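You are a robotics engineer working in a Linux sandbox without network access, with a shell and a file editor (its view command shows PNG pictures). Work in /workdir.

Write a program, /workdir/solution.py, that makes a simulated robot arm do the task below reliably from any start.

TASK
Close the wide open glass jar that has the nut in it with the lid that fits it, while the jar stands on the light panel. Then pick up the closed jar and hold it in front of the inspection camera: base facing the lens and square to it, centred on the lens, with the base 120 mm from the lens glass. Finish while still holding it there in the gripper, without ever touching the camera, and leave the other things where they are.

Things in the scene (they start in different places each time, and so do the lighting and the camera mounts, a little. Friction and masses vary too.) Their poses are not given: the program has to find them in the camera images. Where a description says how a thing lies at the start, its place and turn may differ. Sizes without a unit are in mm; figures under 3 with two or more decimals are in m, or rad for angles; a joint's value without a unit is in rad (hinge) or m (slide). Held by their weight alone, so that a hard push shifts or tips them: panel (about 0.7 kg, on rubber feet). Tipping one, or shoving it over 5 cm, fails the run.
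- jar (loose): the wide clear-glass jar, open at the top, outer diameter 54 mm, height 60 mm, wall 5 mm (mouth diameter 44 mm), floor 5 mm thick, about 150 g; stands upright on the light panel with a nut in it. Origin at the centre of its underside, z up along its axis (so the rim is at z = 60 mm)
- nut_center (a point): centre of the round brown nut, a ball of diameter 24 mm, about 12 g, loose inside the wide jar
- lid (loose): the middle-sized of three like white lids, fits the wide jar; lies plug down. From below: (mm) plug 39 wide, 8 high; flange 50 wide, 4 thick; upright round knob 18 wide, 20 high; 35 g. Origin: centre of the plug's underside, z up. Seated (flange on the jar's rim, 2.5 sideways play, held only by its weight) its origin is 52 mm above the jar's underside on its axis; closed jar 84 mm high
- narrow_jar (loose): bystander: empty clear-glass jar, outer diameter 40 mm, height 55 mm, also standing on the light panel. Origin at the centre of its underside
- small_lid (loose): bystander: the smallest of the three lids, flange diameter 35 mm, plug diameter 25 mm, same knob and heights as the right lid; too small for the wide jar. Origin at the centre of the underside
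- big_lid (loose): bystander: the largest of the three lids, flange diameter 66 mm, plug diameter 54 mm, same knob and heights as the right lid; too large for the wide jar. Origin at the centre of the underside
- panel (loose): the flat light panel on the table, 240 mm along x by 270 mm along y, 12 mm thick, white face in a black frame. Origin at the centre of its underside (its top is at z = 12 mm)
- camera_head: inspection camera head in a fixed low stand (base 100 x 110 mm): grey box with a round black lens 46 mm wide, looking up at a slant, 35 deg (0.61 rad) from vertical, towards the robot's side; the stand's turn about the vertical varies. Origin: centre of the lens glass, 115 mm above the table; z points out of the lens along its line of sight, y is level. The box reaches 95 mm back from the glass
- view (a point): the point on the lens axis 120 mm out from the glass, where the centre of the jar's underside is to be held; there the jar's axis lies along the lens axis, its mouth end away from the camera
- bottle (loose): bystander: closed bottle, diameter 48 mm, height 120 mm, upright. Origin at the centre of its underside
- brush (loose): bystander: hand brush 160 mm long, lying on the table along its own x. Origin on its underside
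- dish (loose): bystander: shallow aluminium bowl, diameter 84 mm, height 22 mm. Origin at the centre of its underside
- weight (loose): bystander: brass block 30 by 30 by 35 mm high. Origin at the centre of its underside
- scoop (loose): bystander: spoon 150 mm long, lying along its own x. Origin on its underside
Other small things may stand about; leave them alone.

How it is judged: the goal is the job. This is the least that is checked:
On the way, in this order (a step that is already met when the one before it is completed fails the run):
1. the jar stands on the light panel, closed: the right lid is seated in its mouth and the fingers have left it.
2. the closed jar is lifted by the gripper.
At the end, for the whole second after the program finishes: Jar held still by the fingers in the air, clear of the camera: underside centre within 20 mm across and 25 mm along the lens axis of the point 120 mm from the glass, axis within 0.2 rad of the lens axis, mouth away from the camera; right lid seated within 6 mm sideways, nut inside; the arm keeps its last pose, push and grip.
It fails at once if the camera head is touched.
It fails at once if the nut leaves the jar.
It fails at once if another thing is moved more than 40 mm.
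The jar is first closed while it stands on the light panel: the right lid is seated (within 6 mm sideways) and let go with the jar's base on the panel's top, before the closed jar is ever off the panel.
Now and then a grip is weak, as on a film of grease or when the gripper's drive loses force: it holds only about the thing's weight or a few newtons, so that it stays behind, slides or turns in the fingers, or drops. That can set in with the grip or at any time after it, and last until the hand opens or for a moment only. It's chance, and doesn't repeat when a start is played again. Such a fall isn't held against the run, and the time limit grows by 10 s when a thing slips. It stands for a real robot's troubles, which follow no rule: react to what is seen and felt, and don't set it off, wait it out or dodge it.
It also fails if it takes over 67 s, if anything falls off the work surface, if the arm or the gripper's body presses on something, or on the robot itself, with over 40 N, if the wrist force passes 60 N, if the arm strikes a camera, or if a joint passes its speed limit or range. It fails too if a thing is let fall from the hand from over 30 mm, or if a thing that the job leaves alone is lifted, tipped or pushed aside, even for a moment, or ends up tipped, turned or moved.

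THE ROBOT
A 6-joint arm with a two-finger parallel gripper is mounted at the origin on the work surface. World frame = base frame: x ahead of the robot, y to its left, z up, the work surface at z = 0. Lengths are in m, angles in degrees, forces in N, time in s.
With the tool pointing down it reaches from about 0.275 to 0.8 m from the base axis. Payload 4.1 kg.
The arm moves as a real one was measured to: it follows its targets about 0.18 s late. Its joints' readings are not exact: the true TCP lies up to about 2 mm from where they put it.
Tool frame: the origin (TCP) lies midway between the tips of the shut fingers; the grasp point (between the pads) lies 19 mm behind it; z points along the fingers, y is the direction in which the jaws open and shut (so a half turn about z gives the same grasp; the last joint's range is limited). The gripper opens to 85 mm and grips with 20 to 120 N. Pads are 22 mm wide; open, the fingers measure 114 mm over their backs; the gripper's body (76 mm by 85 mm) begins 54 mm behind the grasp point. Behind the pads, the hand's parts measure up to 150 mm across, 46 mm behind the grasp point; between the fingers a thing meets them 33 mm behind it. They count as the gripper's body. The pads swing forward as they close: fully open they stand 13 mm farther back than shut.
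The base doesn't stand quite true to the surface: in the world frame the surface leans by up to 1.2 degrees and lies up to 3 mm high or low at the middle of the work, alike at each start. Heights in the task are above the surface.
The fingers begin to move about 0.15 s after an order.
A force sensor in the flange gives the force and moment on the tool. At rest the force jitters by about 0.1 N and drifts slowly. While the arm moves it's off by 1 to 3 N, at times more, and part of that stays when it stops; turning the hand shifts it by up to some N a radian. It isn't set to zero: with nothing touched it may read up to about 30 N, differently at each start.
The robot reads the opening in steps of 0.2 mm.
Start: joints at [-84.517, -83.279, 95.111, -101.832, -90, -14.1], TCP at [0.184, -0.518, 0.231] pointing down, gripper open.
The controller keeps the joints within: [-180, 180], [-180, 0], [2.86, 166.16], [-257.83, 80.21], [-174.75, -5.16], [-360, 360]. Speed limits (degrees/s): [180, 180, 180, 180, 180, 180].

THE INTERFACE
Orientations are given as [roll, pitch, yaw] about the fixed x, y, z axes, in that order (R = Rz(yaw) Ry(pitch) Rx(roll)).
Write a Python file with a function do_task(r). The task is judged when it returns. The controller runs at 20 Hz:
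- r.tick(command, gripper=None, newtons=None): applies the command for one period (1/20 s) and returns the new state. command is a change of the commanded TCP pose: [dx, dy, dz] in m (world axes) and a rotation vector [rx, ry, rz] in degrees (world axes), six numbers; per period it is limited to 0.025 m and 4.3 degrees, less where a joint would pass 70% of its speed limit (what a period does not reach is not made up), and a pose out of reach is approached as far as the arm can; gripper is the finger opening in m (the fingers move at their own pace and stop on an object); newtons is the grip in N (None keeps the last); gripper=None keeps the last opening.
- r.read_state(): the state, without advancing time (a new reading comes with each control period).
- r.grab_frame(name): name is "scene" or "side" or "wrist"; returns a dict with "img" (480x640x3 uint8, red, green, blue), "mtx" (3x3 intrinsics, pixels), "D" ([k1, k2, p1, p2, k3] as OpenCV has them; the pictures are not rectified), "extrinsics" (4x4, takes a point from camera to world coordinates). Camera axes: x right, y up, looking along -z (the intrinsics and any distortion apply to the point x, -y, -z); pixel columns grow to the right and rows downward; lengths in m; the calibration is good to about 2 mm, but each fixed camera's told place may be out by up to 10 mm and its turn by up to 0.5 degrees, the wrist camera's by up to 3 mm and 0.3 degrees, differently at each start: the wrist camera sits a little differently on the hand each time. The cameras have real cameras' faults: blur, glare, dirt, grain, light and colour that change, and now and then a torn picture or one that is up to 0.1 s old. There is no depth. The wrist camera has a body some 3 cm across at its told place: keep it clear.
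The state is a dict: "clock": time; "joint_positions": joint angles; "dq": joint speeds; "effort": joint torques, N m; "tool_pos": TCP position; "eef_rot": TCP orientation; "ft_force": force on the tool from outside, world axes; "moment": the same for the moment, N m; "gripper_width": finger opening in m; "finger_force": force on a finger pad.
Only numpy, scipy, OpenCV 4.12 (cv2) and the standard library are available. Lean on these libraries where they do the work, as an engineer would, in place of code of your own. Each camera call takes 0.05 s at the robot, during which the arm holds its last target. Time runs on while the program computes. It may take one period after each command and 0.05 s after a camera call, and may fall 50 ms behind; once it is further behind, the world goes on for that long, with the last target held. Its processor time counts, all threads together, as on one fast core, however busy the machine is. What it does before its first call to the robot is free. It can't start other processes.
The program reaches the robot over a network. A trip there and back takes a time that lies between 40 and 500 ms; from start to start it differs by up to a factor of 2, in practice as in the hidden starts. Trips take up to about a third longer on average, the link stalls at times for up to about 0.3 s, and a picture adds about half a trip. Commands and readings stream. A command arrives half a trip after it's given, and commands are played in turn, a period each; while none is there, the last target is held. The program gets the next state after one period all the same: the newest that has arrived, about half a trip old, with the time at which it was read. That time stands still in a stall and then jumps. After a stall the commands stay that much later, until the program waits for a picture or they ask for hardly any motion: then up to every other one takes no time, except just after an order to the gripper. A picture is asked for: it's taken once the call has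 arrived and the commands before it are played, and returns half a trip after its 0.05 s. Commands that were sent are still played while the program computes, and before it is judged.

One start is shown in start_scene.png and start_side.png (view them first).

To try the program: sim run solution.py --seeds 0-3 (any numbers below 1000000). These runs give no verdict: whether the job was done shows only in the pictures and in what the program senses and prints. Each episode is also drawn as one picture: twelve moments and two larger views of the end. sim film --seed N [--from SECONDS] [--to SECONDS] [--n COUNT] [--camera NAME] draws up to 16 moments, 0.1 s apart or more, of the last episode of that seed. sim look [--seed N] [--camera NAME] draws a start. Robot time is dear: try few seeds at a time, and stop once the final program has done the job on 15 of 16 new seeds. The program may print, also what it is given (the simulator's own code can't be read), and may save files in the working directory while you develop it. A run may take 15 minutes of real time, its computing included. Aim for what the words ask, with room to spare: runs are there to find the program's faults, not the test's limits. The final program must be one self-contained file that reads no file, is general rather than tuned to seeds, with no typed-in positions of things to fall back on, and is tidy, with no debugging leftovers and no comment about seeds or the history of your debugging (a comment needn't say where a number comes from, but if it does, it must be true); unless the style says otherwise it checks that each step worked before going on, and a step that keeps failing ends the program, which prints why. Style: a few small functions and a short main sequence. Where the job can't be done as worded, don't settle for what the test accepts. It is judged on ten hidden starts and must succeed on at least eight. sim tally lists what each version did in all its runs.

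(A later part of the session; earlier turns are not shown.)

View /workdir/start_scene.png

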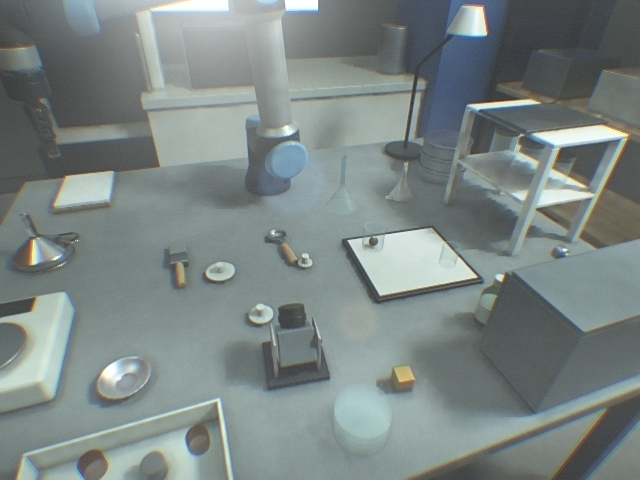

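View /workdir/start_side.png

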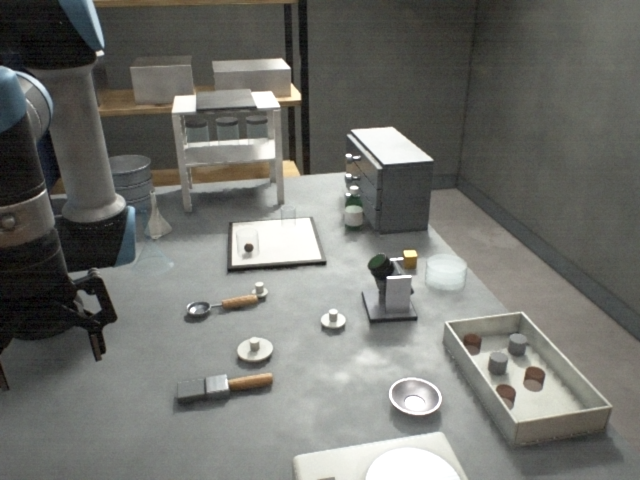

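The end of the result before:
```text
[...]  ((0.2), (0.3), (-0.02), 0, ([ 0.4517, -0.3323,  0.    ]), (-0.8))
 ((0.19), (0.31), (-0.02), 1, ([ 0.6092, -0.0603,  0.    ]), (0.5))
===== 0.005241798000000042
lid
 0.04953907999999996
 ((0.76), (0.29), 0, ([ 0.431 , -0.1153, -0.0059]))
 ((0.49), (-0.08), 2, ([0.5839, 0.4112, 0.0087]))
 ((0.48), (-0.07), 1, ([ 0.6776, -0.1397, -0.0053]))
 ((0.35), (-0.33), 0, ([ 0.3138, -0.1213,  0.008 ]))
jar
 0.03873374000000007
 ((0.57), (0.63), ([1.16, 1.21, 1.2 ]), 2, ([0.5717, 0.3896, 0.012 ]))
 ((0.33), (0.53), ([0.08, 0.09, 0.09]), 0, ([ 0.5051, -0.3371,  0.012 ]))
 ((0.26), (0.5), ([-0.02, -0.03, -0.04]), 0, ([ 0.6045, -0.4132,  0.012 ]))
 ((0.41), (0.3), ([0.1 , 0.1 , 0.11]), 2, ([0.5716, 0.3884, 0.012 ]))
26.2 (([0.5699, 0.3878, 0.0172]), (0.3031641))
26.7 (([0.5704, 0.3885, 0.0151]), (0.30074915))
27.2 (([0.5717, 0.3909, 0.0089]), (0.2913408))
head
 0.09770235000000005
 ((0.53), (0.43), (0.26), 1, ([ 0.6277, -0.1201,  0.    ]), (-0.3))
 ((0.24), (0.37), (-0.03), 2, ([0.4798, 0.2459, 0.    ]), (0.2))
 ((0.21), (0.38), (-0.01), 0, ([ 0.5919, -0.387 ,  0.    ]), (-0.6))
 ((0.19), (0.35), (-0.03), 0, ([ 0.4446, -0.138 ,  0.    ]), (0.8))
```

```bash
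cd /workdir; cat > solution.py <<'E'
"""Close the wide jar with its lid and hold it in front of the inspection camera.

Things are found by fitting outline models to wrist-camera pictures. The lid in the hand
and the jar are measured with the same hand orientation, so that the error in the
camera's mounting cancels when the one is put into the other.
"""
import cv2
import numpy as np
from scipy.spatial.transform import Rotation as Rot

cv2.setNumThreads(1)

MM = 1e-3
UP = np.array([0.0, 0.0, 1.0])
TRIES = 4
PANEL_TOP = 12 * MM
LID_SEAT = 52 * MM          # origin of the seated lid above the jar's underside
KNOB_GRIP = 20 * MM         # TCP above the lid's origin
JAR_GRIP = 37 * MM          # TCP above the jar's underside
LENS_HEIGHT = 115 * MM
LENS_TILT = 35
VIEW_DISTANCE = 120 * MM
LEAN = 17                   # lean of the hand at which the wrist camera looks straight down
TRAVEL = 0.17               # TCP height at which the fingers and a held lid pass over things
SURVEY = [((0.42, -0.19, 0.32), LEAN), ((0.50, -0.04, 0.30), 40), ((0.42, 0.26, 0.32), LEAN)]


class Failed(Exception):
    """A step did not work."""


# ---------------------------------------------------------------- outline models
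# An outline is an array [points, tangents] in the thing's own frame; arguments are in mm.

def circle(radius, z, n):
    a = np.arange(n) * 2 * np.pi / n
    points = np.c_[radius * np.cos(a), radius * np.sin(a), np.full(n, z)]
    return np.stack([points * MM, np.c_[-np.sin(a), np.cos(a), np.zeros(n)]])


def line(a, b, n):
    along = np.subtract(b, a) / np.linalg.norm(np.subtract(b, a))
    return np.stack([np.linspace(a, b, n) * MM, np.tile(along, (n, 1))])


def turn(axis, degrees):
    return Rot.from_euler(axis, degrees, degrees=True)


def turned(outline, rotation):
    return outline @ rotation.as_matrix().T


def lens_circle(radius, n):
    ring = turned(circle(radius, 0, n), turn("y", -LENS_TILT))
    ring[0] += LENS_HEIGHT * UP
    return ring


LID = np.hstack([circle(25, 11.5, 72), circle(9, 32, 24)])
JAR = np.hstack([circle(26.7, 60, 72), circle(22, 60, 36), circle(26.7, 0, 54)])
NUT = circle(12, 17, 48)
# The head's frame is on the table under the lens, x pointing away from where it looks.
LENS = np.hstack([lens_circle(18.5, 48), lens_circle(23, 48)])
HEAD = np.hstack([LENS, line((-18, -50, 8), (-18, 50, 8), 36)]
                 + [line((-15, y, 8), (35, y, 8), 18) for y in (-55, 55)]
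                 + [line((18, y, 96), (61, y, 96), 12) for y in (-39, -35, 35, 39)])


# ---------------------------------------------------------------- seeing

class View:
    """A picture, turned into a map of edge directions that does not depend on contrast."""

    def __init__(self, frame, frame_change):
        pose = frame_change @ np.array(frame["extrinsics"])
        self.eye = pose[:3, 3]
        self.to_pixels = np.array(frame["mtx"]) @ (pose[:3, :3] * [1, -1, -1]).T
        image = np.sqrt(cv2.medianBlur(frame["img"], 3).astype("f4") + 4)
        self.rgb = cv2.GaussianBlur(image, (0, 0), 1.0)
        gx, gy = (cv2.Sobel(self.rgb, -1, *d, scale=1 / 8) for d in ((1, 0), (0, 1)))
        xx, yy, xy = (cv2.transform(g, np.ones((1, 3))) for g in (gx * gx, gy * gy, gx * gy))
        power = xx + yy
        norm = cv2.dilate(power, np.ones((5, 5))) + 4 * np.median(power[::4, ::4]) + 1e-4
        self.edges = np.dstack([(xx - yy) / norm, 2 * xy / norm])
        self.soft_edges = cv2.GaussianBlur(self.edges, (0, 0), 1.5)

    def project(self, points, places):
        a = ((places - self.eye) @ self.to_pixels.T).astype("f4")
        b = (points @ self.to_pixels.T).astype("f4")
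        u, v, w = (a[:, None, i] + b[:, i] for i in range(3))
        return u / w, v / w

    def match(self, outline, places, soft=False):
        """How well the outline lies along edges at each place: 0 by chance, 1 at best."""
        u, v = self.project(outline[0], places)
        u2, v2 = self.project(outline[0] + MM * outline[1], places)
        du, dv = u2 - u, v2 - v
        e = cv2.remap(self.soft_edges if soft else self.edges, u, v, cv2.INTER_LINEAR)
        along = e[..., 0] * (dv * dv - du * du) - 2 * e[..., 1] * du * dv
        return (along / (du * du + dv * dv + 1e-9)).mean(1)

    def shade(self, outline, place):
        """Median log colour along an outline."""
        u, v = self.project(outline[0], place[None])
        rgb = cv2.remap(self.rgb, u, v, cv2.INTER_LINEAR, borderMode=cv2.BORDER_REPLICATE)
        return np.log(np.median(rgb[0], axis=0))

    def spots(self, outline, z, count=8):
        """The likeliest places of the outline at height z, from the whole picture."""
        u, v = np.meshgrid(np.arange(0, 640, 3), np.arange(0, 400, 3))
        rays = np.c_[u.ravel(), v.ravel(), np.ones(u.size)] @ np.linalg.inv(self.to_pixels).T
        middle = outline[0].mean(0)
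        places = self.eye - middle + rays * (z + middle[2] - self.eye[2]) / rays[:, 2:]
        score = self.match(outline[:, ::3], places, soft=True).reshape(u.shape)
        peaks = np.flatnonzero(score == cv2.dilate(score, np.ones((9, 9))))
        return places[peaks[np.argsort(-score.ravel()[peaks])[:count]]]


def fit(views, outline, place, reach, steps=(2, 0.7, 0.2)):
    """(score, place) of the best match within reach (mm per axis) of a place."""
    for step in steps:
        axes = [np.arange(-round(r / step), round(r / step) + 1) * step * MM for r in reach]
        places = place + np.stack(np.meshgrid(*axes), -1).reshape(-1, 3)
        score = np.mean([v.match(outline, places, soft=step > 1) for v in views], axis=0)
        place, reach = places[score.argmax()], np.minimum(reach, 1.2 * step)
    return score.max(), place


def fit_turned(views, outline, place, reach, axis, angles, steps=(2, 0.7)):
    """(score, place, angle) of the best match among several turns of the outline."""
    turns = [Rot.from_rotvec(np.multiply(axis, a), degrees=True) for a in angles]
    fits = [fit(views, turned(outline, t), place, reach, steps) for t in turns]
    return max((f + (a,) for f, a in zip(fits, angles)), key=lambda f: f[0])


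def lid_candidates(view, z=0.0):
    for place in view.spots(LID, z):
        score, place = fit([view], LID, place, (4, 4, 8), (2, 0.7))
        white = view.shade(circle(20, 12, 24), place) - view.shade(circle(30, 12, 24), place)
        yield score + np.clip(white.min(), -0.2, 0.1), place


def jar_candidates(view):
    for nut in view.spots(NUT, PANEL_TOP):
        _, nut = fit([view], NUT, nut, (2, 2, 0), (0.7,))
        dark = view.shade(circle(17, 17, 24), nut) - view.shade(circle(9, 17, 24), nut)
        score, place = fit([view], JAR, nut, (12, 12, 0), (2, 0.7))
        yield score + np.clip(dark[2], -0.3, 0.3), place


def head_candidates(view):
    for place in view.spots(LENS, 0.0, 5):
        score, place, yaw = fit_turned([view], HEAD, place, (4, 4, 0), UP, range(-60, 61, 5))
        red, green, blue = view.shade(lens_circle(12, 24), place)
        yield score + np.clip(green - max(red, blue), -0.1, 0.1), place, yaw


def best(candidates, views):
    return max((c for v in views for c in candidates(v)), key=lambda c: c[0])


# ---------------------------------------------------------------- moving

def hand(yaw, lean=LEAN):
    """Fingers down, leaning outwards along the heading yaw, on which side the camera is."""
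    return turn("z", yaw) * turn("y", -lean) * turn("x", 180)


def bearing(vector):
    return np.degrees(np.arctan2(vector[1], vector[0]))


class Arm:
    """The robot, with the pose it was last commanded to."""

    def __init__(self, robot):
        self.robot = robot
        self.state = robot.read_state()
        self.pos, self.rot = self.measured()

    def measured(self):
        return np.array(self.state["tool_pos"]), turn("xyz", self.state["eef_rot"])

    def pose(self):
        matrix = np.eye(4)
        matrix[:3, :3], matrix[:3, 3] = self.rot.as_matrix(), self.pos
        return matrix

    def tick(self, shift=(0, 0, 0), spin=(0, 0, 0), **gripper):
        self.state = self.robot.tick([*shift, *spin], **gripper)
        self.pos = self.pos + shift
        self.rot = Rot.from_rotvec(spin, degrees=True) * self.rot
        return self.state

    def glide(self, pos, rot=None, speed=0.3):
        """Send a smooth straight move, without waiting for the arm to arrive."""
        shift = pos - self.pos
        spin = np.zeros(3) if rot is None else (rot * self.rot.inv()).as_rotvec(degrees=True)
        length = np.linalg.norm(shift)
        seconds = max(length / speed, np.sqrt(length) * 1.2 * 0.3 / speed ** 0.5 * 2.5,
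                      np.linalg.norm(spin) / 50, 0.2)
        t = np.linspace(0, 1, int(seconds * 20) + 2)
        for share in np.diff(t * t * (3 - 2 * t)):
            self.tick(shift * share, spin * share)

    def move(self, pos, rot=None, speed=0.3):
        self.glide(pos, rot, speed)
        for _ in range(40):
            self.tick()
            at, facing = self.measured()
            if (np.linalg.norm(at - self.pos) < 0.4 * MM
                    and (facing * self.rot.inv()).magnitude() < 0.003):
                return
        self.pos, self.rot = at, facing
        raise Failed(f"the arm did not reach {np.round(pos, 3)}")

    def rise(self, z, speed=0.3):
        if self.pos[2] < z:
            self.glide(np.r_[self.pos[:2], z], speed=speed)

    def lower(self, z, speed, limit=5.0):
        """Go down to z, or until something pushes back; returns how far short it stopped."""
        rest = np.mean([self.tick()["ft_force"] for _ in range(4)], axis=0)
        for _ in range(int((self.pos[2] - z) / speed * 20) + 20):
            self.tick(-UP * np.clip(self.pos[2] - z, 0, speed / 20))
            at = self.measured()[0]
            if np.linalg.norm(self.state["ft_force"] - rest) > limit:
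                self.tick(UP * (at[2] - self.pos[2]))
                break
            if at[2] < z + 0.2 * MM:
                break
        return at[2] - z

    def grip(self, width, newtons=None):
        """Order an opening, wait for the fingers to stop and return the opening they have."""
        start = self.tick(gripper=width, newtons=newtons)
        states = [start]
        for _ in range(50):
            states.append(self.tick())
            widths = [s["gripper_width"] for s in states[-4:]]
            if (states[-1]["clock"] - start["clock"] > 0.6 and np.ptp(widths) < 0.3 * MM
                    and states[-1]["clock"] > states[-3]["clock"]):
                break
        return self.state["gripper_width"]

    def look(self, gripped_at=None):
        """A wrist picture; given the pose of a grip, in the frame that moves with the hand."""
        change = np.eye(4) if gripped_at is None else gripped_at @ np.linalg.inv(self.pose())
        return View(self.robot.grab_frame("wrist"), change)

    def look_twice(self, place, yaw, z):
        """Two pictures of a place from side by side, with the fingers out of the way."""
        views = []
        for left in (-38 * MM, 22 * MM):
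            self.move(np.r_[place[:2], z] + turn("z", yaw).apply([-70 * MM, left, 0]), hand(yaw))
            views.append(self.look())
        return views


# ---------------------------------------------------------------- steps

def require(condition, complaint):
    if not condition:
        raise Failed(complaint)


def persist(step, *args):
    """Repeat a step until it works, a few times at most."""
    for attempt in range(TRIES):
        try:
            return step(*args, attempt)
        except Failed as why:
            print(f"{step.__name__}, try {attempt + 1}: {why}")
    raise Failed(f"{step.__name__} keeps failing")


def survey(arm, attempt):
    """Rough places of the lid, the jar and the camera head, and the head's yaw."""
    views = []
    for pos, lean in SURVEY:
        arm.move(np.add(pos, [(0, -0.05, 0.05, 0)[attempt], 0, 0]), hand(0, lean))
        views.append(arm.look())
    found = [best(c, views) for c in (lid_candidates, jar_candidates, head_candidates)]
    for name, least, (score, *_) in zip(("lid", "jar", "camera head"), (0.55, 0.5, 0.33), found):
        require(score > least, f"the {name} is not to be seen")
    return found[0][1], found[1][1], found[2][1:]


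def locate_head(arm, place, yaw, attempt):
    """Place and yaw of the camera head, from two close pictures."""
    views = []
    for left in (0.06, -0.02):
        offset = turn("z", yaw).apply([-0.16 + 0.02 * attempt, left, 0.25])
        arm.move(place + offset, hand(yaw, 30))
        views.append(arm.look())
    _, place, yaw = fit_turned(views, HEAD, place, (8, 8, 10), UP, yaw + np.arange(-8, 9, 4))
    score, place, yaw = fit_turned(views, HEAD, place, (2, 2, 2), UP, yaw + np.arange(-3, 3, 0.5), (0.7,))
    print('DBG head', score, place, yaw)
    require(score > 0.2, "the camera head does not match its outline")
    return place, yaw


def pick_lid(arm, lid, head):
    """Lift the lid by its knob, leaning away from the head; returns the grip's pose and the lid's place in it."""
    yaw = np.clip(bearing(head - lid), -60, 60) if np.linalg.norm(head - lid) < 0.2 else 0
    arm.tick(gripper=36 * MM)
    score, lid = fit(arm.look_twice(lid, yaw, TRAVEL), LID, lid, (10, 10, 12))
    print('DBG lid', score, lid, yaw)
    require(score > 0.35, "the lid is not where it was seen")
    arm.glide(np.r_[lid[:2], TRAVEL])
    arm.move(lid + (KNOB_GRIP + 16 * MM) * UP)
    require(arm.lower(lid[2] + KNOB_GRIP, 0.03) < 4 * MM, "the fingers met something above the lid")
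    width = arm.grip(0.0, 25)
    require(abs(width - 18 * MM) < 3 * MM, "the fingers missed the knob")
    grip = arm.pose()
    arm.move(arm.pos + 20 * MM * UP, speed=0.15)
    score, held = fit([arm.look(grip)], LID, lid, (8, 8, 8))
    print('DBG held', score, held - lid, width, arm.state['finger_force'])
    return grip, held


def seat_lid(arm, jar, grip, held):
    """Put the held lid into the jar's mouth and let go; returns the jar's place."""
    yaw = bearing(jar)
    arm.rise(TRAVEL)
    arm.glide(np.r_[jar[:2], TRAVEL] - turn("z", yaw).apply([0.07, 0.038, 0]), hand(yaw))
    views = arm.look_twice(jar, yaw, jar[2] + 0.115)
    score, jar = fit(views, JAR, jar, (10, 10, 10))
    print('DBG jar', score, jar, [fit([v], JAR, jar, (3, 3, 0)) for v in views])
    offset = (arm.pose() @ np.linalg.inv(grip) @ np.r_[held, 1])[:3] - arm.pos
    score, now = fit(views[1:], LID, arm.pos + offset, (6, 6, 6))
    print('DBG held2', score, now - arm.pos - offset)
    seat = jar + LID_SEAT * UP - offset
    arm.glide(seat + 25 * MM * UP)
    arm.move(seat + 12 * MM * UP)
    short = arm.lower(seat[2] - 2 * MM, 0.01, 4.0)
    print('DBG short', short)
    arm.grip(50 * MM)
    arm.tick(gripper=85 * MM)
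    arm.rise(jar[2] + 0.115)
    views = arm.look_twice(jar, yaw, jar[2] + 0.115)
    score, lid = fit(views, LID, jar + LID_SEAT * UP, (10, 10, 10))
    print('DBG seated', score, lid - jar)
    return jar


def present(arm, jar, head, head_yaw):
    yaw = bearing(jar)
    arm.glide(jar + 0.11 * UP, hand(yaw, 0))
    arm.move(jar + (JAR_GRIP + 15 * MM) * UP)
    short = arm.lower(jar[2] + JAR_GRIP, 0.03)
    width = arm.grip(0.0, 70)
    grip = arm.pose()
    jaws = arm.rot.apply([0, 1, 0])
    lid = jar + LID_SEAT * UP
    print('DBG grip', short, width, arm.state['finger_force'])
    def chk():
        s, p, a = fit_turned([arm.look(grip)], LID, lid, (8, 8, 10), jaws, range(-12, 13, 3))
        print('DBG injar', s, p - lid, a)
    chk()
    arm.move(arm.pos + 20 * MM * UP, speed=0.1)
    chk()
    facing = turn("z", head_yaw) * turn("y", -LENS_TILT)
    goal = head + LENS_HEIGHT * UP + facing.apply(UP) * (VIEW_DISTANCE + JAR_GRIP)
    arm.rise(goal[2], 0.2)
    arm.move(goal, facing * hand(90, 0), 0.2)
    chk()
    print('DBG end', arm.state['joint_positions'])


def do_task(r):
    arm = Arm(r)
    try:
        lid, jar, head = persist(survey, arm)
        print('DBG survey', lid, jar, head)
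        head, head_yaw = persist(locate_head, arm, *head)
        grip, held = pick_lid(arm, lid, head)
        jar = seat_lid(arm, jar, grip, held)
        present(arm, jar, head, head_yaw)
    except Failed as why:
        print(f"Stopped: {why}")
E
cat > wrap.txt <<'E'

import pickle, time, builtins
np.set_printoptions(precision=4, suppress=True, legacy='1.25')
_task = do_task
class _Rec:
    def __init__(s, r): s.r, s.F, s.S, s.L = r, [], [], []
    def read_state(s): return s.r.read_state()
    def tick(s, c, **k):
        st = s.r.tick(c, **k); s.S.append((list(c), k, st)); return st
    def grab_frame(s, n):
        f = s.r.grab_frame(n); s.F.append((dict(f), s.r.read_state())); return f
def do_task(r):
    global print
    rec = _Rec(r)
    def print(*a):
        builtins.print('[%.1f #%d]' % (r.read_state()['clock'], len(rec.F) - 1), *a)
    try: _task(rec)
    finally:
        name = 'data/r_%d.pkl' % (time.time() * 1000 % 1e8)
        pickle.dump((rec.F, rec.S), open(name, 'wb')); builtins.print(name)
E
cat > dev.sh <<'E'
cat solution.py wrap.txt > dev.py; sim run dev.py --seeds $1
E
sed -i 's|seconds = max(length / speed, np.sqrt(length) \* 1.2 \* 0.3 / speed \*\* 0.5 \* 2.5,|seconds = max(length / speed, np.sqrt(length / speed),|' solution.py
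sh dev.sh 1-2
```

```text
seed 1: ran (36.28 s, 0.43 s of it while the program computed)
  peaks (forces smoothed over 0.04 s; joint_speed as a share of its limit): {'wrist_N': 12.5, 'joint_speed': 0.46}
  printed:
    [5.9 #2] DBG survey [ 0.472  -0.0642 -0.0007] [0.4766 0.1633 0.012 ] (array([ 0.6702, -0.1024,  0.    ]), -20)
    [9.0 #4] DBG head 0.4977458 [ 0.6749 -0.1018 -0.0014] -22.5
    [11.7 #6] DBG lid 0.74403834 [ 0.4731 -0.0627 -0.0038] 0
    [16.3 #7] DBG held 0.41494992 [-0.0007  0.0035 -0.0001] 0.016592 13.559899628162384
    [20.1 #9] DBG jar 0.51206064 [0.4737 0.1629 0.0115] [(0.5177649, array([0.4735, 0.1629, 0.0115])), (0.5287286, array([0.4739, 0.1629, 0.0115]))]
    [20.1 #9] DBG held2 0.39523736 [ 0.0002 -0.0002  0.0001]
    [23.4 #9] DBG short 0.0001750404998966948
    [27.1 #11] DBG seated 0.49868387 [0.0007 0.     0.0524]
    [30.4 #11] DBG grip 0.000197329701770374 0.05246 71.14240497350693
    [30.6 #12] DBG injar 0.324896 [0.0006 0.0033 0.0019] 0
    [31.7 #13] DBG injar 0.31440508 [-0.0007  0.0033  0.    ] -3
    [34.9 #14] DBG injar 0.44828954 [-0.0027  0.0047 -0.0007] 0
    [34.9 #14] DBG end [ -18.3926  -90.5798  117.7855 -152.0825  -92.3544  -86.6285]
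    data/r_21839584.pkl
seed 2: ran (41.58 s, 0.5 s of it while the program computed)
  peaks (forces smoothed over 0.04 s; joint_speed as a share of its limit): {'wrist_N': 9.37, 'joint_speed': 0.54}
  printed:
    [6.5 #2] DBG survey [ 0.4777 -0.0823  0.0019] [0.5315 0.3738 0.012 ] (array([ 0.6084, -0.1619,  0.    ]), 10)
    [10.2 #4] DBG head 0.5284225 [ 0.6084 -0.1632 -0.0033] 9.5
    [13.3 #6] DBG lid 0.6697463 [ 0.479  -0.0792 -0.0052] -31.77234363746925
    [18.3 #7] DBG held 0.4358858 [-0.0007  0.0016  0.0008] 0.016592 24.902056753635406
    [23.0 #9] DBG jar 0.42934632 [0.5293 0.3733 0.013 ] [(0.42654088, array([0.5295, 0.3735, 0.013 ])), (0.44112185, array([0.5293, 0.3731, 0.013 ]))]
    [23.0 #9] DBG held2 0.44732562 [ 0.      0.     -0.0002]
    [26.3 #9] DBG short 0.0012199071632976732
    [30.1 #11] DBG seated 0.42846698 [ 0.0015 -0.0002  0.0528]
    [33.8 #11] DBG grip 0.00013051585263321175 0.05124 74.4420187594369
    [34.1 #12] DBG injar 0.48365536 [0. 0. 0.] 0
    [35.4 #13] DBG injar 0.4755826 [-0.0007  0.     -0.0007] 0
    [40.1 #14] DBG injar 0.3711197 [-0.0026  0.0007  0.0001] -3
    [40.1 #14] DBG end [ -47.8809  -97.7908  121.1187 -133.9669  -61.1362 -141.9789]
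    data/r_21845359.pkl
seed 1 drawn, picture: /workdir/pics/film_8_1.png
seed 2 drawn, picture: /workdir/pics/film_8_2.png
2 run
```

```bash
cd /workdir; cat > show.py <<'E'
import sys,pickle,cv2,numpy as np
F,S=pickle.load(open(sys.argv[1],'rb'))
idx=eval(sys.argv[2]) if len(sys.argv)>2 else range(3,len(F))
I=[F[i][0]['img'][...,::-1].copy() for i in idx]
for i,m in zip(idx,I): cv2.putText(m,str(i),(5,25),0,1,(0,255,255),2)
n=4 if len(I)>9 else 3
while len(I)%n: I.append(I[0]*0)
o=np.vstack([np.hstack(I[i:i+n]) for i in range(0,len(I),n)])
cv2.imwrite(sys.argv[3] if len(sys.argv)>3 else 'a.png',cv2.resize(o,None,fx=3/n,fy=3/n,interpolation=cv2.INTER_AREA))
E
python3 show.py data/r_21839584.pkl
python3 - <<'E'
import pickle,numpy as np
np.set_printoptions(precision=4,suppress=True)
F,S=pickle.load(open('/workdir/data/r_21845359.pkl','rb'))
for c,k,s in S:
    if 15.8<s['clock']<18 or 24.9<s['clock']<27.5 or 32.7<s['clock']<35.2: print(round(s['clock'],2),round(c[2]*1e3,2),k,round(s['tool_pos'][2]*1e3,2),s['ft_force'].round(1),round(s['gripper_width']*1e3,1),round(s['finger_force'],1))
E
```

View /workdir/a.png

View /workdir/pics/film_8_2.png

```text
15.85 -1.5 {} 25.36 [ -0.8  -3.2 -17.1] 36.1 0.0
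15.89 -1.0 {} 24.18 [ -0.1  -3.4 -17.2] 36.1 0.0
15.95 -0.0 {} 22.5 [  0.1  -4.1 -17.4] 36.1 0.0
15.99 -0.0 {} 21.36 [ -0.7  -4.5 -17.2] 36.1 0.0
16.03 -0.0 {} 20.35 [ -0.8  -4.3 -17.1] 36.1 0.0
16.08 -0.0 {} 19.11 [ -0.7  -3.6 -17.6] 36.1 0.0
16.14 -0.0 {} 17.64 [ -1.   -3.8 -18. ] 36.1 0.0
16.2 -0.0 {} 16.48 [  0.   -4.1 -18. ] 36.1 0.0
16.23 -0.0 {} 16.1 [ -0.2  -4.6 -17.8] 36.1 0.0
16.3 -0.0 {} 15.37 [  0.1  -4.  -17.9] 36.1 0.0
16.34 -0.0 {} 15.16 [ -0.3  -4.3 -17.9] 36.1 0.0
16.39 -0.0 {} 15.01 [ -0.3  -4.3 -18.1] 36.1 0.0
16.43 -0.0 {} 14.93 [ -0.1  -3.9 -18.3] 36.1 0.0
16.47 0.0 {'gripper': 0.0, 'newtons': 25} 14.89 [ -0.2  -4.1 -18.2] 36.1 0.0
16.53 0.0 {} 14.84 [ -0.1  -3.9 -18.1] 36.1 0.0
16.59 0.0 {} 14.82 [  0.   -3.9 -18. ] 36.1 0.0
16.65 0.0 {} 14.81 [ -0.2  -3.8 -18. ] 36.1 0.0
16.7 0.0 {} 14.8 [ -0.   -3.7 -18. ] 36.1 0.0
16.75 0.0 {} 14.8 [ -0.1  -3.9 -18.1] 35.4 0.0
16.79 0.0 {} 14.8 [  0.1  -4.  -18.3] 30.0 0.0
16.79 0.0 {} 14.8 [  0.1  -4.  -18.3] 30.0 0.0
16.79 0.0 {} 14.8 [  0.1  -4.  -18.3] 30.0 0.0
16.94 0.0 {} 14.91 [ -0.5  -3.9 -16.2] 16.6 25.1
16.98 0.0 {} 14.91 [ -0.6  -3.9 -16.5] 16.6 25.1
17.04 0.0 {} 14.91 [ -0.5  -4.1 -16.4] 16.6 25.1
17.09 0.0 {} 14.91 [ -0.6  -4.1 -16.4] 16.6 25.1
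17.14 0.86 {} 14.91 [ -0.3  -3.9 -16.5] 16.6 25.1
17.19 2.27 {} 14.91 [ -0.5  -4.1 -16.4] 16.6 25.1
17.19 3.2 {} 14.91 [ -0.5  -4.1 -16.4] 16.6 25.1
17.28 3.67 {} 14.91 [ -0.7  -4.2 -16.4] 16.6 25.1
17.33 3.67 {} 14.93 [ -0.2  -3.9 -17.5] 16.6 25.0
17.39 3.2 {} 15.05 [ -0.4  -4.  -18.6] 16.6 24.9
17.44 2.27 {} 15.58 [ -0.5  -4.2 -20. ] 16.6 24.9
17.49 0.86 {} 16.78 [ -0.1  -4.6 -19.4] 16.6 24.9
17.55 0.0 {} 19.14 [ -0.6  -3.7 -18.7] 16.6 24.9
17.59 0.0 {} 21.35 [  0.8  -4.  -18.5] 16.6 24.9
17.65 0.0 {} 24.81 [ -0.4  -4.1 -18.1] 16.6 24.9
17.7 0.0 {} 27.74 [ -0.2  -4.5 -18.9] 16.6 24.9
17.74 0.0 {} 29.85 [ -0.5  -4.6 -18.8] 16.6 24.9
17.78 0.0 {} 31.49 [ -1.6  -3.7 -18.4] 16.6 24.9
17.85 0.0 {} 33.14 [ -0.6  -4.  -18.1] 16.6 24.9
17.9 0.0 {} 33.82 [ -0.9  -3.9 -18.6] 16.6 24.9
17.95 0.0 {} 34.22 [ -0.8  -4.1 -18.8] 16.6 24.9
17.99 0.0 {} 34.42 [ -0.7  -4.  -18.5] 16.6 24.9
24.97 -0.5 {} 94.49 [ -1.2  -3.1 -18.2] 16.6 24.9
25.02 -0.5 {} 94.03 [ -1.3  -3.  -18.4] 16.6 24.9
25.06 -0.5 {} 93.62 [ -1.6  -3.2 -18.8] 16.6 24.9
25.06 -0.5 {} 93.62 [ -1.6  -3.2 -18.8] 16.6 24.9
25.06 -0.5 {} 93.62 [ -1.6  -3.2 -18.8] 16.6 24.9
25.21 -0.5 {} 92.14 [ -1.3  -3.1 -18.8] 16.6 24.9
25.26 -0.5 {} 91.65 [ -1.   -3.2 -19.1] 16.6 24.9
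25.31 -0.5 {} 91.26 [ -1.2  -2.9 -19.6] 16.6 24.9
25.36 -0.5 {} 90.96 [ -1.8  -3.3 -19. ] 16.6 24.9
25.41 -0.5 {} 90.63 [ -2.   -2.9 -18.6] 16.6 24.9
25.45 -0.5 {} 90.31 [ -2.   -3.1 -18.9] 16.6 24.9
25.52 -0.5 {} 89.73 [ -1.9  -3.4 -17.9] 16.6 24.9
25.55 -0.5 {} 89.42 [ -1.9  -3.6 -17.8] 16.6 24.9
25.6 -0.5 {} 88.95 [ -1.7  -3.8 -17.7] 16.6 24.9
25.66 -0.5 {} 88.38 [ -1.3  -3.5 -17.7] 16.6 24.9
25.69 -0.5 {} 88.05 [ -1.5  -3.7 -17.8] 16.6 24.9
25.75 -0.5 {} 87.47 [ -1.4  -3.5 -17.9] 16.6 24.9
25.81 -0.5 {} 86.89 [ -1.2  -3.  -18.1] 16.6 24.9
25.85 -0.5 {} 86.47 [ -1.4  -3.3 -18.1] 16.6 24.9
25.9 -0.0 {} 85.97 [ -1.   -3.7 -18.3] 16.6 24.9
25.95 -0.0 {} 85.48 [ -1.1  -3.2 -18.2] 16.6 24.9
26.01 -0.0 {} 84.89 [ -0.9  -2.9 -17.8] 16.6 24.9
26.07 -0.0 {} 84.31 [ -1.1  -3.3 -18. ] 16.6 24.9
26.11 -0.0 {} 83.89 [ -1.2  -3.9 -18.1] 16.6 24.9
26.16 -0.0 {} 83.56 [ -2.2  -4.1 -14.4] 16.6 25.2
26.21 -0.0 {} 83.42 [ -2.5  -4.  -11.3] 16.6 25.4
26.27 1.22 {} 83.37 [ -3.4  -4.2 -10.3] 16.6 25.6
26.31 0.0 {'gripper': 0.05, 'newtons': None} 83.34 [-3.4 -4.6 -9.8] 16.6 25.6
26.35 0.0 {} 83.32 [-3.4 -4.4 -9.2] 16.6 25.7
26.37 0.0 {} 83.32 [-3.6 -4.4 -9.5] 16.6 25.7
26.37 0.0 {} 83.32 [-3.6 -4.4 -9.5] 16.6 25.7
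26.37 0.0 {} 83.32 [-3.6 -4.4 -9.5] 16.6 25.7
26.56 0.0 {} 83.51 [ -1.5  -4.  -15.5] 16.6 25.1
26.59 0.0 {} 83.5 [ -2.   -4.2 -18. ] 19.0 0.0
26.67 0.0 {} 83.33 [ -2.   -4.4 -17.9] 30.0 0.0
26.72 0.0 {} 83.35 [ -2.1  -4.5 -17.9] 37.3 0.0
26.77 0.0 {} 83.37 [ -2.1  -4.5 -17.7] 44.9 0.0
26.81 0.0 {} 83.38 [ -2.4  -4.4 -17.6] 49.5 0.0
26.83 0.0 {} 83.39 [ -1.9  -4.4 -17.8] 50.0 0.0
26.92 0.0 {} 83.41 [ -2.2  -4.4 -17.8] 50.0 0.0
26.96 0.0 {} 83.42 [ -2.4  -4.3 -17.8] 50.0 0.0
27.02 0.0 {} 83.42 [ -2.2  -4.5 -18. ] 50.0 0.0
27.07 0.0 {'gripper': 0.085} 83.41 [ -2.3  -4.4 -17.9] 50.0 0.0
27.12 1.92 {} 83.41 [ -2.2  -4.4 -17.8] 50.0 0.0
27.16 5.05 {} 83.41 [ -2.1  -4.2 -17.8] 50.0 0.0
27.21 7.14 {} 83.41 [ -2.1  -4.5 -17.8] 50.0 0.0
27.27 8.18 {} 83.43 [ -2.2  -4.3 -17.9] 50.0 0.0
27.31 8.18 {} 83.6 [ -2.2  -3.9 -18. ] 50.0 0.0
27.34 7.14 {} 84.14 [ -2.6  -3.5 -18.8] 53.4 0.0
27.42 5.05 {} 87.61 [ -2.5  -3.3 -18.6] 64.2 0.0
27.47 1.92 {} 91.33 [ -1.5  -3.7 -19.7] 71.2 0.0
27.49 0.0 {} 93.54 [ -0.3  -3.  -19.7] 74.7 0.0
32.74 -0.0 {} 54.8 [ -1.7  -3.4 -17.8] 84.9 0.0
32.78 -0.0 {} 53.61 [ -0.6  -3.5 -17.9] 84.9 0.0
32.84 -0.0 {} 52.14 [ -2.2  -2.  -18.2] 84.9 0.0
32.9 -0.0 {} 51.17 [ -1.6  -2.9 -18.7] 84.9 0.0
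32.95 -0.0 {} 50.68 [ -1.6  -2.9 -17.9] 84.9 0.0
33.0 -0.0 {} 50.39 [ -1.2  -3.1 -17.9] 84.9 0.0
33.05 -0.0 {} 50.23 [ -1.6  -3.1 -17.5] 84.9 0.0
33.1 -0.0 {} 50.13 [ -1.9  -3.  -17.8] 84.9 0.0
33.15 0.0 {'gripper': 0.0, 'newtons': 70} 50.07 [ -1.7  -3.3 -17.8] 84.9 0.0
33.17 0.0 {} 50.05 [ -1.8  -3.1 -17.9] 84.9 0.0
33.23 0.0 {} 50.03 [ -1.8  -3.2 -18.1] 84.9 0.0
33.28 0.0 {} 50.02 [ -1.8  -3.1 -18. ] 84.9 0.0
33.33 0.0 {} 50.01 [ -1.8  -3.2 -17.8] 84.9 0.0
33.4 0.0 {} 50.0 [ -1.8  -3.3 -17.8] 84.4 0.0
33.45 0.0 {} 50.01 [ -1.5  -3.3 -18. ] 78.3 0.0
33.49 0.0 {} 50.0 [ -1.7  -3.2 -17.9] 72.7 0.0
33.55 0.0 {} 50.0 [ -1.6  -3.  -17.7] 64.7 0.0
33.59 0.0 {} 50.0 [ -1.9  -3.1 -18.1] 58.6 0.0
33.64 0.0 {} 50.04 [-10.1  -6.1  14.5] 51.2 66.1
33.66 0.0 {} 50.47 [ -0.7  -2.7 -17.1] 51.2 73.6
33.71 0.0 {} 50.42 [ -1.1  -3.5 -14.2] 51.2 74.4
33.79 0.0 {} 50.42 [ -1.1  -3.3 -14.3] 51.2 74.4
34.12 0.69 {} 50.42 [ -1.1  -3.3 -14.4] 51.2 74.4
34.17 1.84 {} 50.42 [ -1.2  -3.7 -14.4] 51.2 74.4
34.21 2.66 {} 50.42 [ -1.   -3.4 -14.6] 51.2 74.4
34.26 3.16 {} 50.42 [ -1.   -3.2 -14.4] 51.2 74.4
34.31 3.32 {} 50.45 [ -0.5  -3.1 -16.2] 51.2 74.5
34.36 3.16 {} 50.53 [ -1.7  -3.4 -19.7] 51.2 73.9
34.4 2.66 {} 50.81 [ -1.2  -3.1 -20.8] 51.2 73.8
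34.47 1.84 {} 52.34 [ -1.   -3.4 -21.3] 51.2 73.8
34.47 0.69 {} 52.34 [ -1.   -3.4 -21.3] 51.2 73.8
34.47 0.0 {} 52.34 [ -1.   -3.4 -21.3] 51.2 73.8
34.62 0.0 {} 59.34 [ -2.   -2.9 -21.2] 52.0 34.5
34.66 0.0 {} 61.59 [ -1.4  -2.6 -20.6] 52.0 32.2
34.72 0.0 {} 64.08 [ -1.2  -4.  -20.9] 52.0 31.7
34.76 0.0 {} 65.45 [ -1.8  -2.9 -20.6] 52.0 31.6
34.81 0.0 {} 66.88 [ -1.   -3.5 -20.2] 52.0 31.6
34.85 0.0 {} 67.84 [ -1.5  -3.5 -19.8] 52.0 31.6
34.89 0.0 {} 68.52 [ -1.5  -3.6 -20.3] 52.0 31.6
34.94 0.0 {} 69.04 [ -1.6  -3.4 -20.6] 52.0 31.6
34.99 0.0 {} 69.35 [ -1.9  -2.8 -20.1] 52.0 31.6
35.04 0.0 {} 69.53 [ -1.5  -3.3 -20.7] 52.0 31.6
35.1 0.0 {} 69.65 [ -1.4  -3.2 -20.6] 52.0 31.6
```

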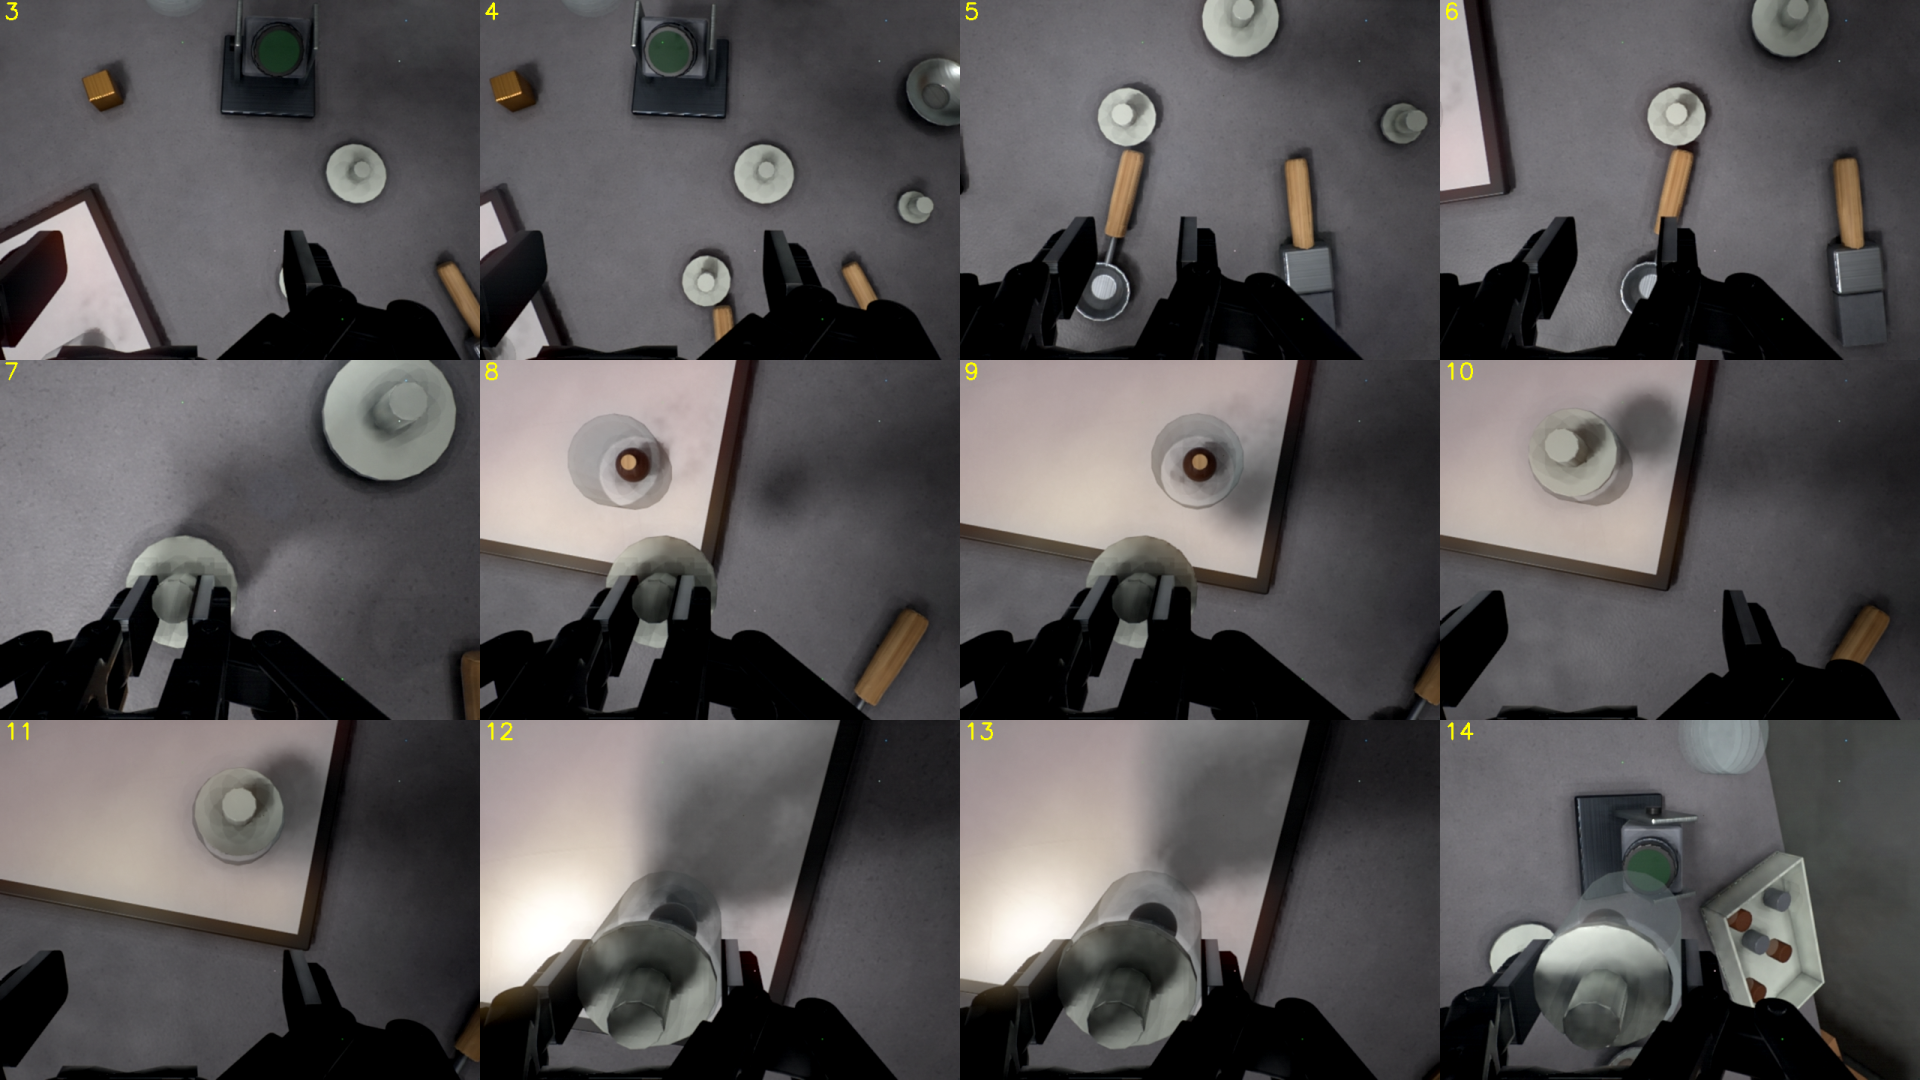

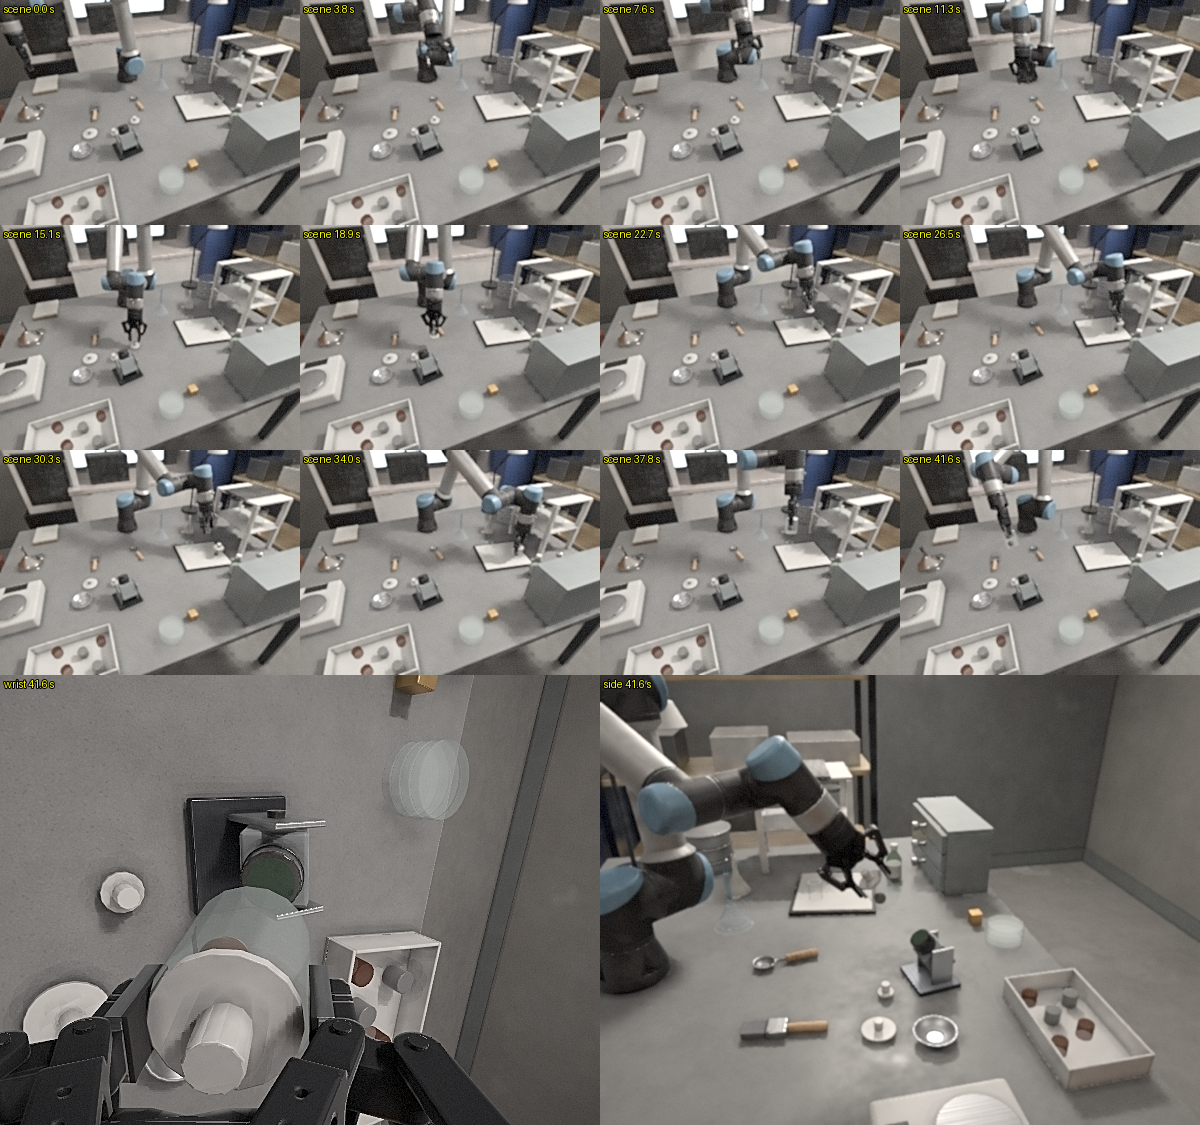

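```bash
cd /workdir; cat > ff.py <<'E'
import pickle,numpy as np,sys
for n in sys.argv[1:]:
    F,S=pickle.load(open(n,'rb'));print(n);last=(0,0)
    for c,k,s in S:
        cur=(s['gripper_width']*1e3,s['finger_force'])
        if k or (max(cur[1],last[1])>0 and (abs(cur[0]-last[0])>.3 or abs(cur[1]-last[1])>1.5)):
            print(' ',round(s['clock'],2),k,round(s['tool_pos'][2]*1e3,1),s['ft_force'].round(1),round(cur[0],1),round(cur[1],1));last=cur
E
python3 ff.py data/r_*
```

```text
data/r_21839584.pkl
  9.02 {'gripper': 0.036000000000000004} 250.0 [ 1.6 -8.6 -4.2] 85.4 0.0
  14.62 {'gripper': 0.0, 'newtons': 25} 16.3 [ 2.1 -8.  -4.9] 36.1 0.0
  14.97 {} 16.2 [ 1.8 -8.5 -4. ] 17.8 1.5
  15.01 {} 16.3 [ 2.1 -8.7 -3.2] 16.6 24.8
  15.62 {} 19.0 [ 1.6 -8.8 -5.8] 17.1 14.3
  23.43 {'gripper': 0.05, 'newtons': None} 81.7 [ 1.7 -7.6 -2.9] 17.1 13.6
  23.68 {} 81.6 [ 2.1 -7.5 -4.5] 20.7 0.0
  24.13 {'gripper': 0.085} 81.6 [ 2.4 -7.8 -4.3] 50.0 0.0
  29.73 {'gripper': 0.0, 'newtons': 70} 48.6 [ 2.8 -7.5 -5.2] 84.9 0.0
  30.19 {} 48.6 [-5.3 -7.8 22.7] 53.7 34.7
  30.24 {} 49.1 [ 1.5 -6.6  3.9] 52.5 71.1
  30.87 {} 49.4 [ 3.  -7.6 -6.9] 52.5 73.1
data/r_21845359.pkl
  10.26 {'gripper': 0.036000000000000004} 250.0 [ -1.3  -3.4 -18.4] 85.4 0.0
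  16.47 {'gripper': 0.0, 'newtons': 25} 14.9 [ -0.2  -4.1 -18.2] 36.1 0.0
  16.94 {} 14.9 [ -0.5  -3.9 -16.2] 16.6 25.1
  26.31 {'gripper': 0.05, 'newtons': None} 83.3 [-3.4 -4.6 -9.8] 16.6 25.6
  26.59 {} 83.5 [ -2.   -4.2 -18. ] 19.0 0.0
  27.07 {'gripper': 0.085} 83.4 [ -2.3  -4.4 -17.9] 50.0 0.0
  33.15 {'gripper': 0.0, 'newtons': 70} 50.1 [ -1.7  -3.3 -17.8] 84.9 0.0
  33.64 {} 50.0 [-10.1  -6.1  14.5] 51.2 66.1
  33.66 {} 50.5 [ -0.7  -2.7 -17.1] 51.2 73.6
  34.62 {} 59.3 [ -2.   -2.9 -21.2] 52.0 34.5
  34.66 {} 61.6 [ -1.4  -2.6 -20.6] 52.0 32.2
```

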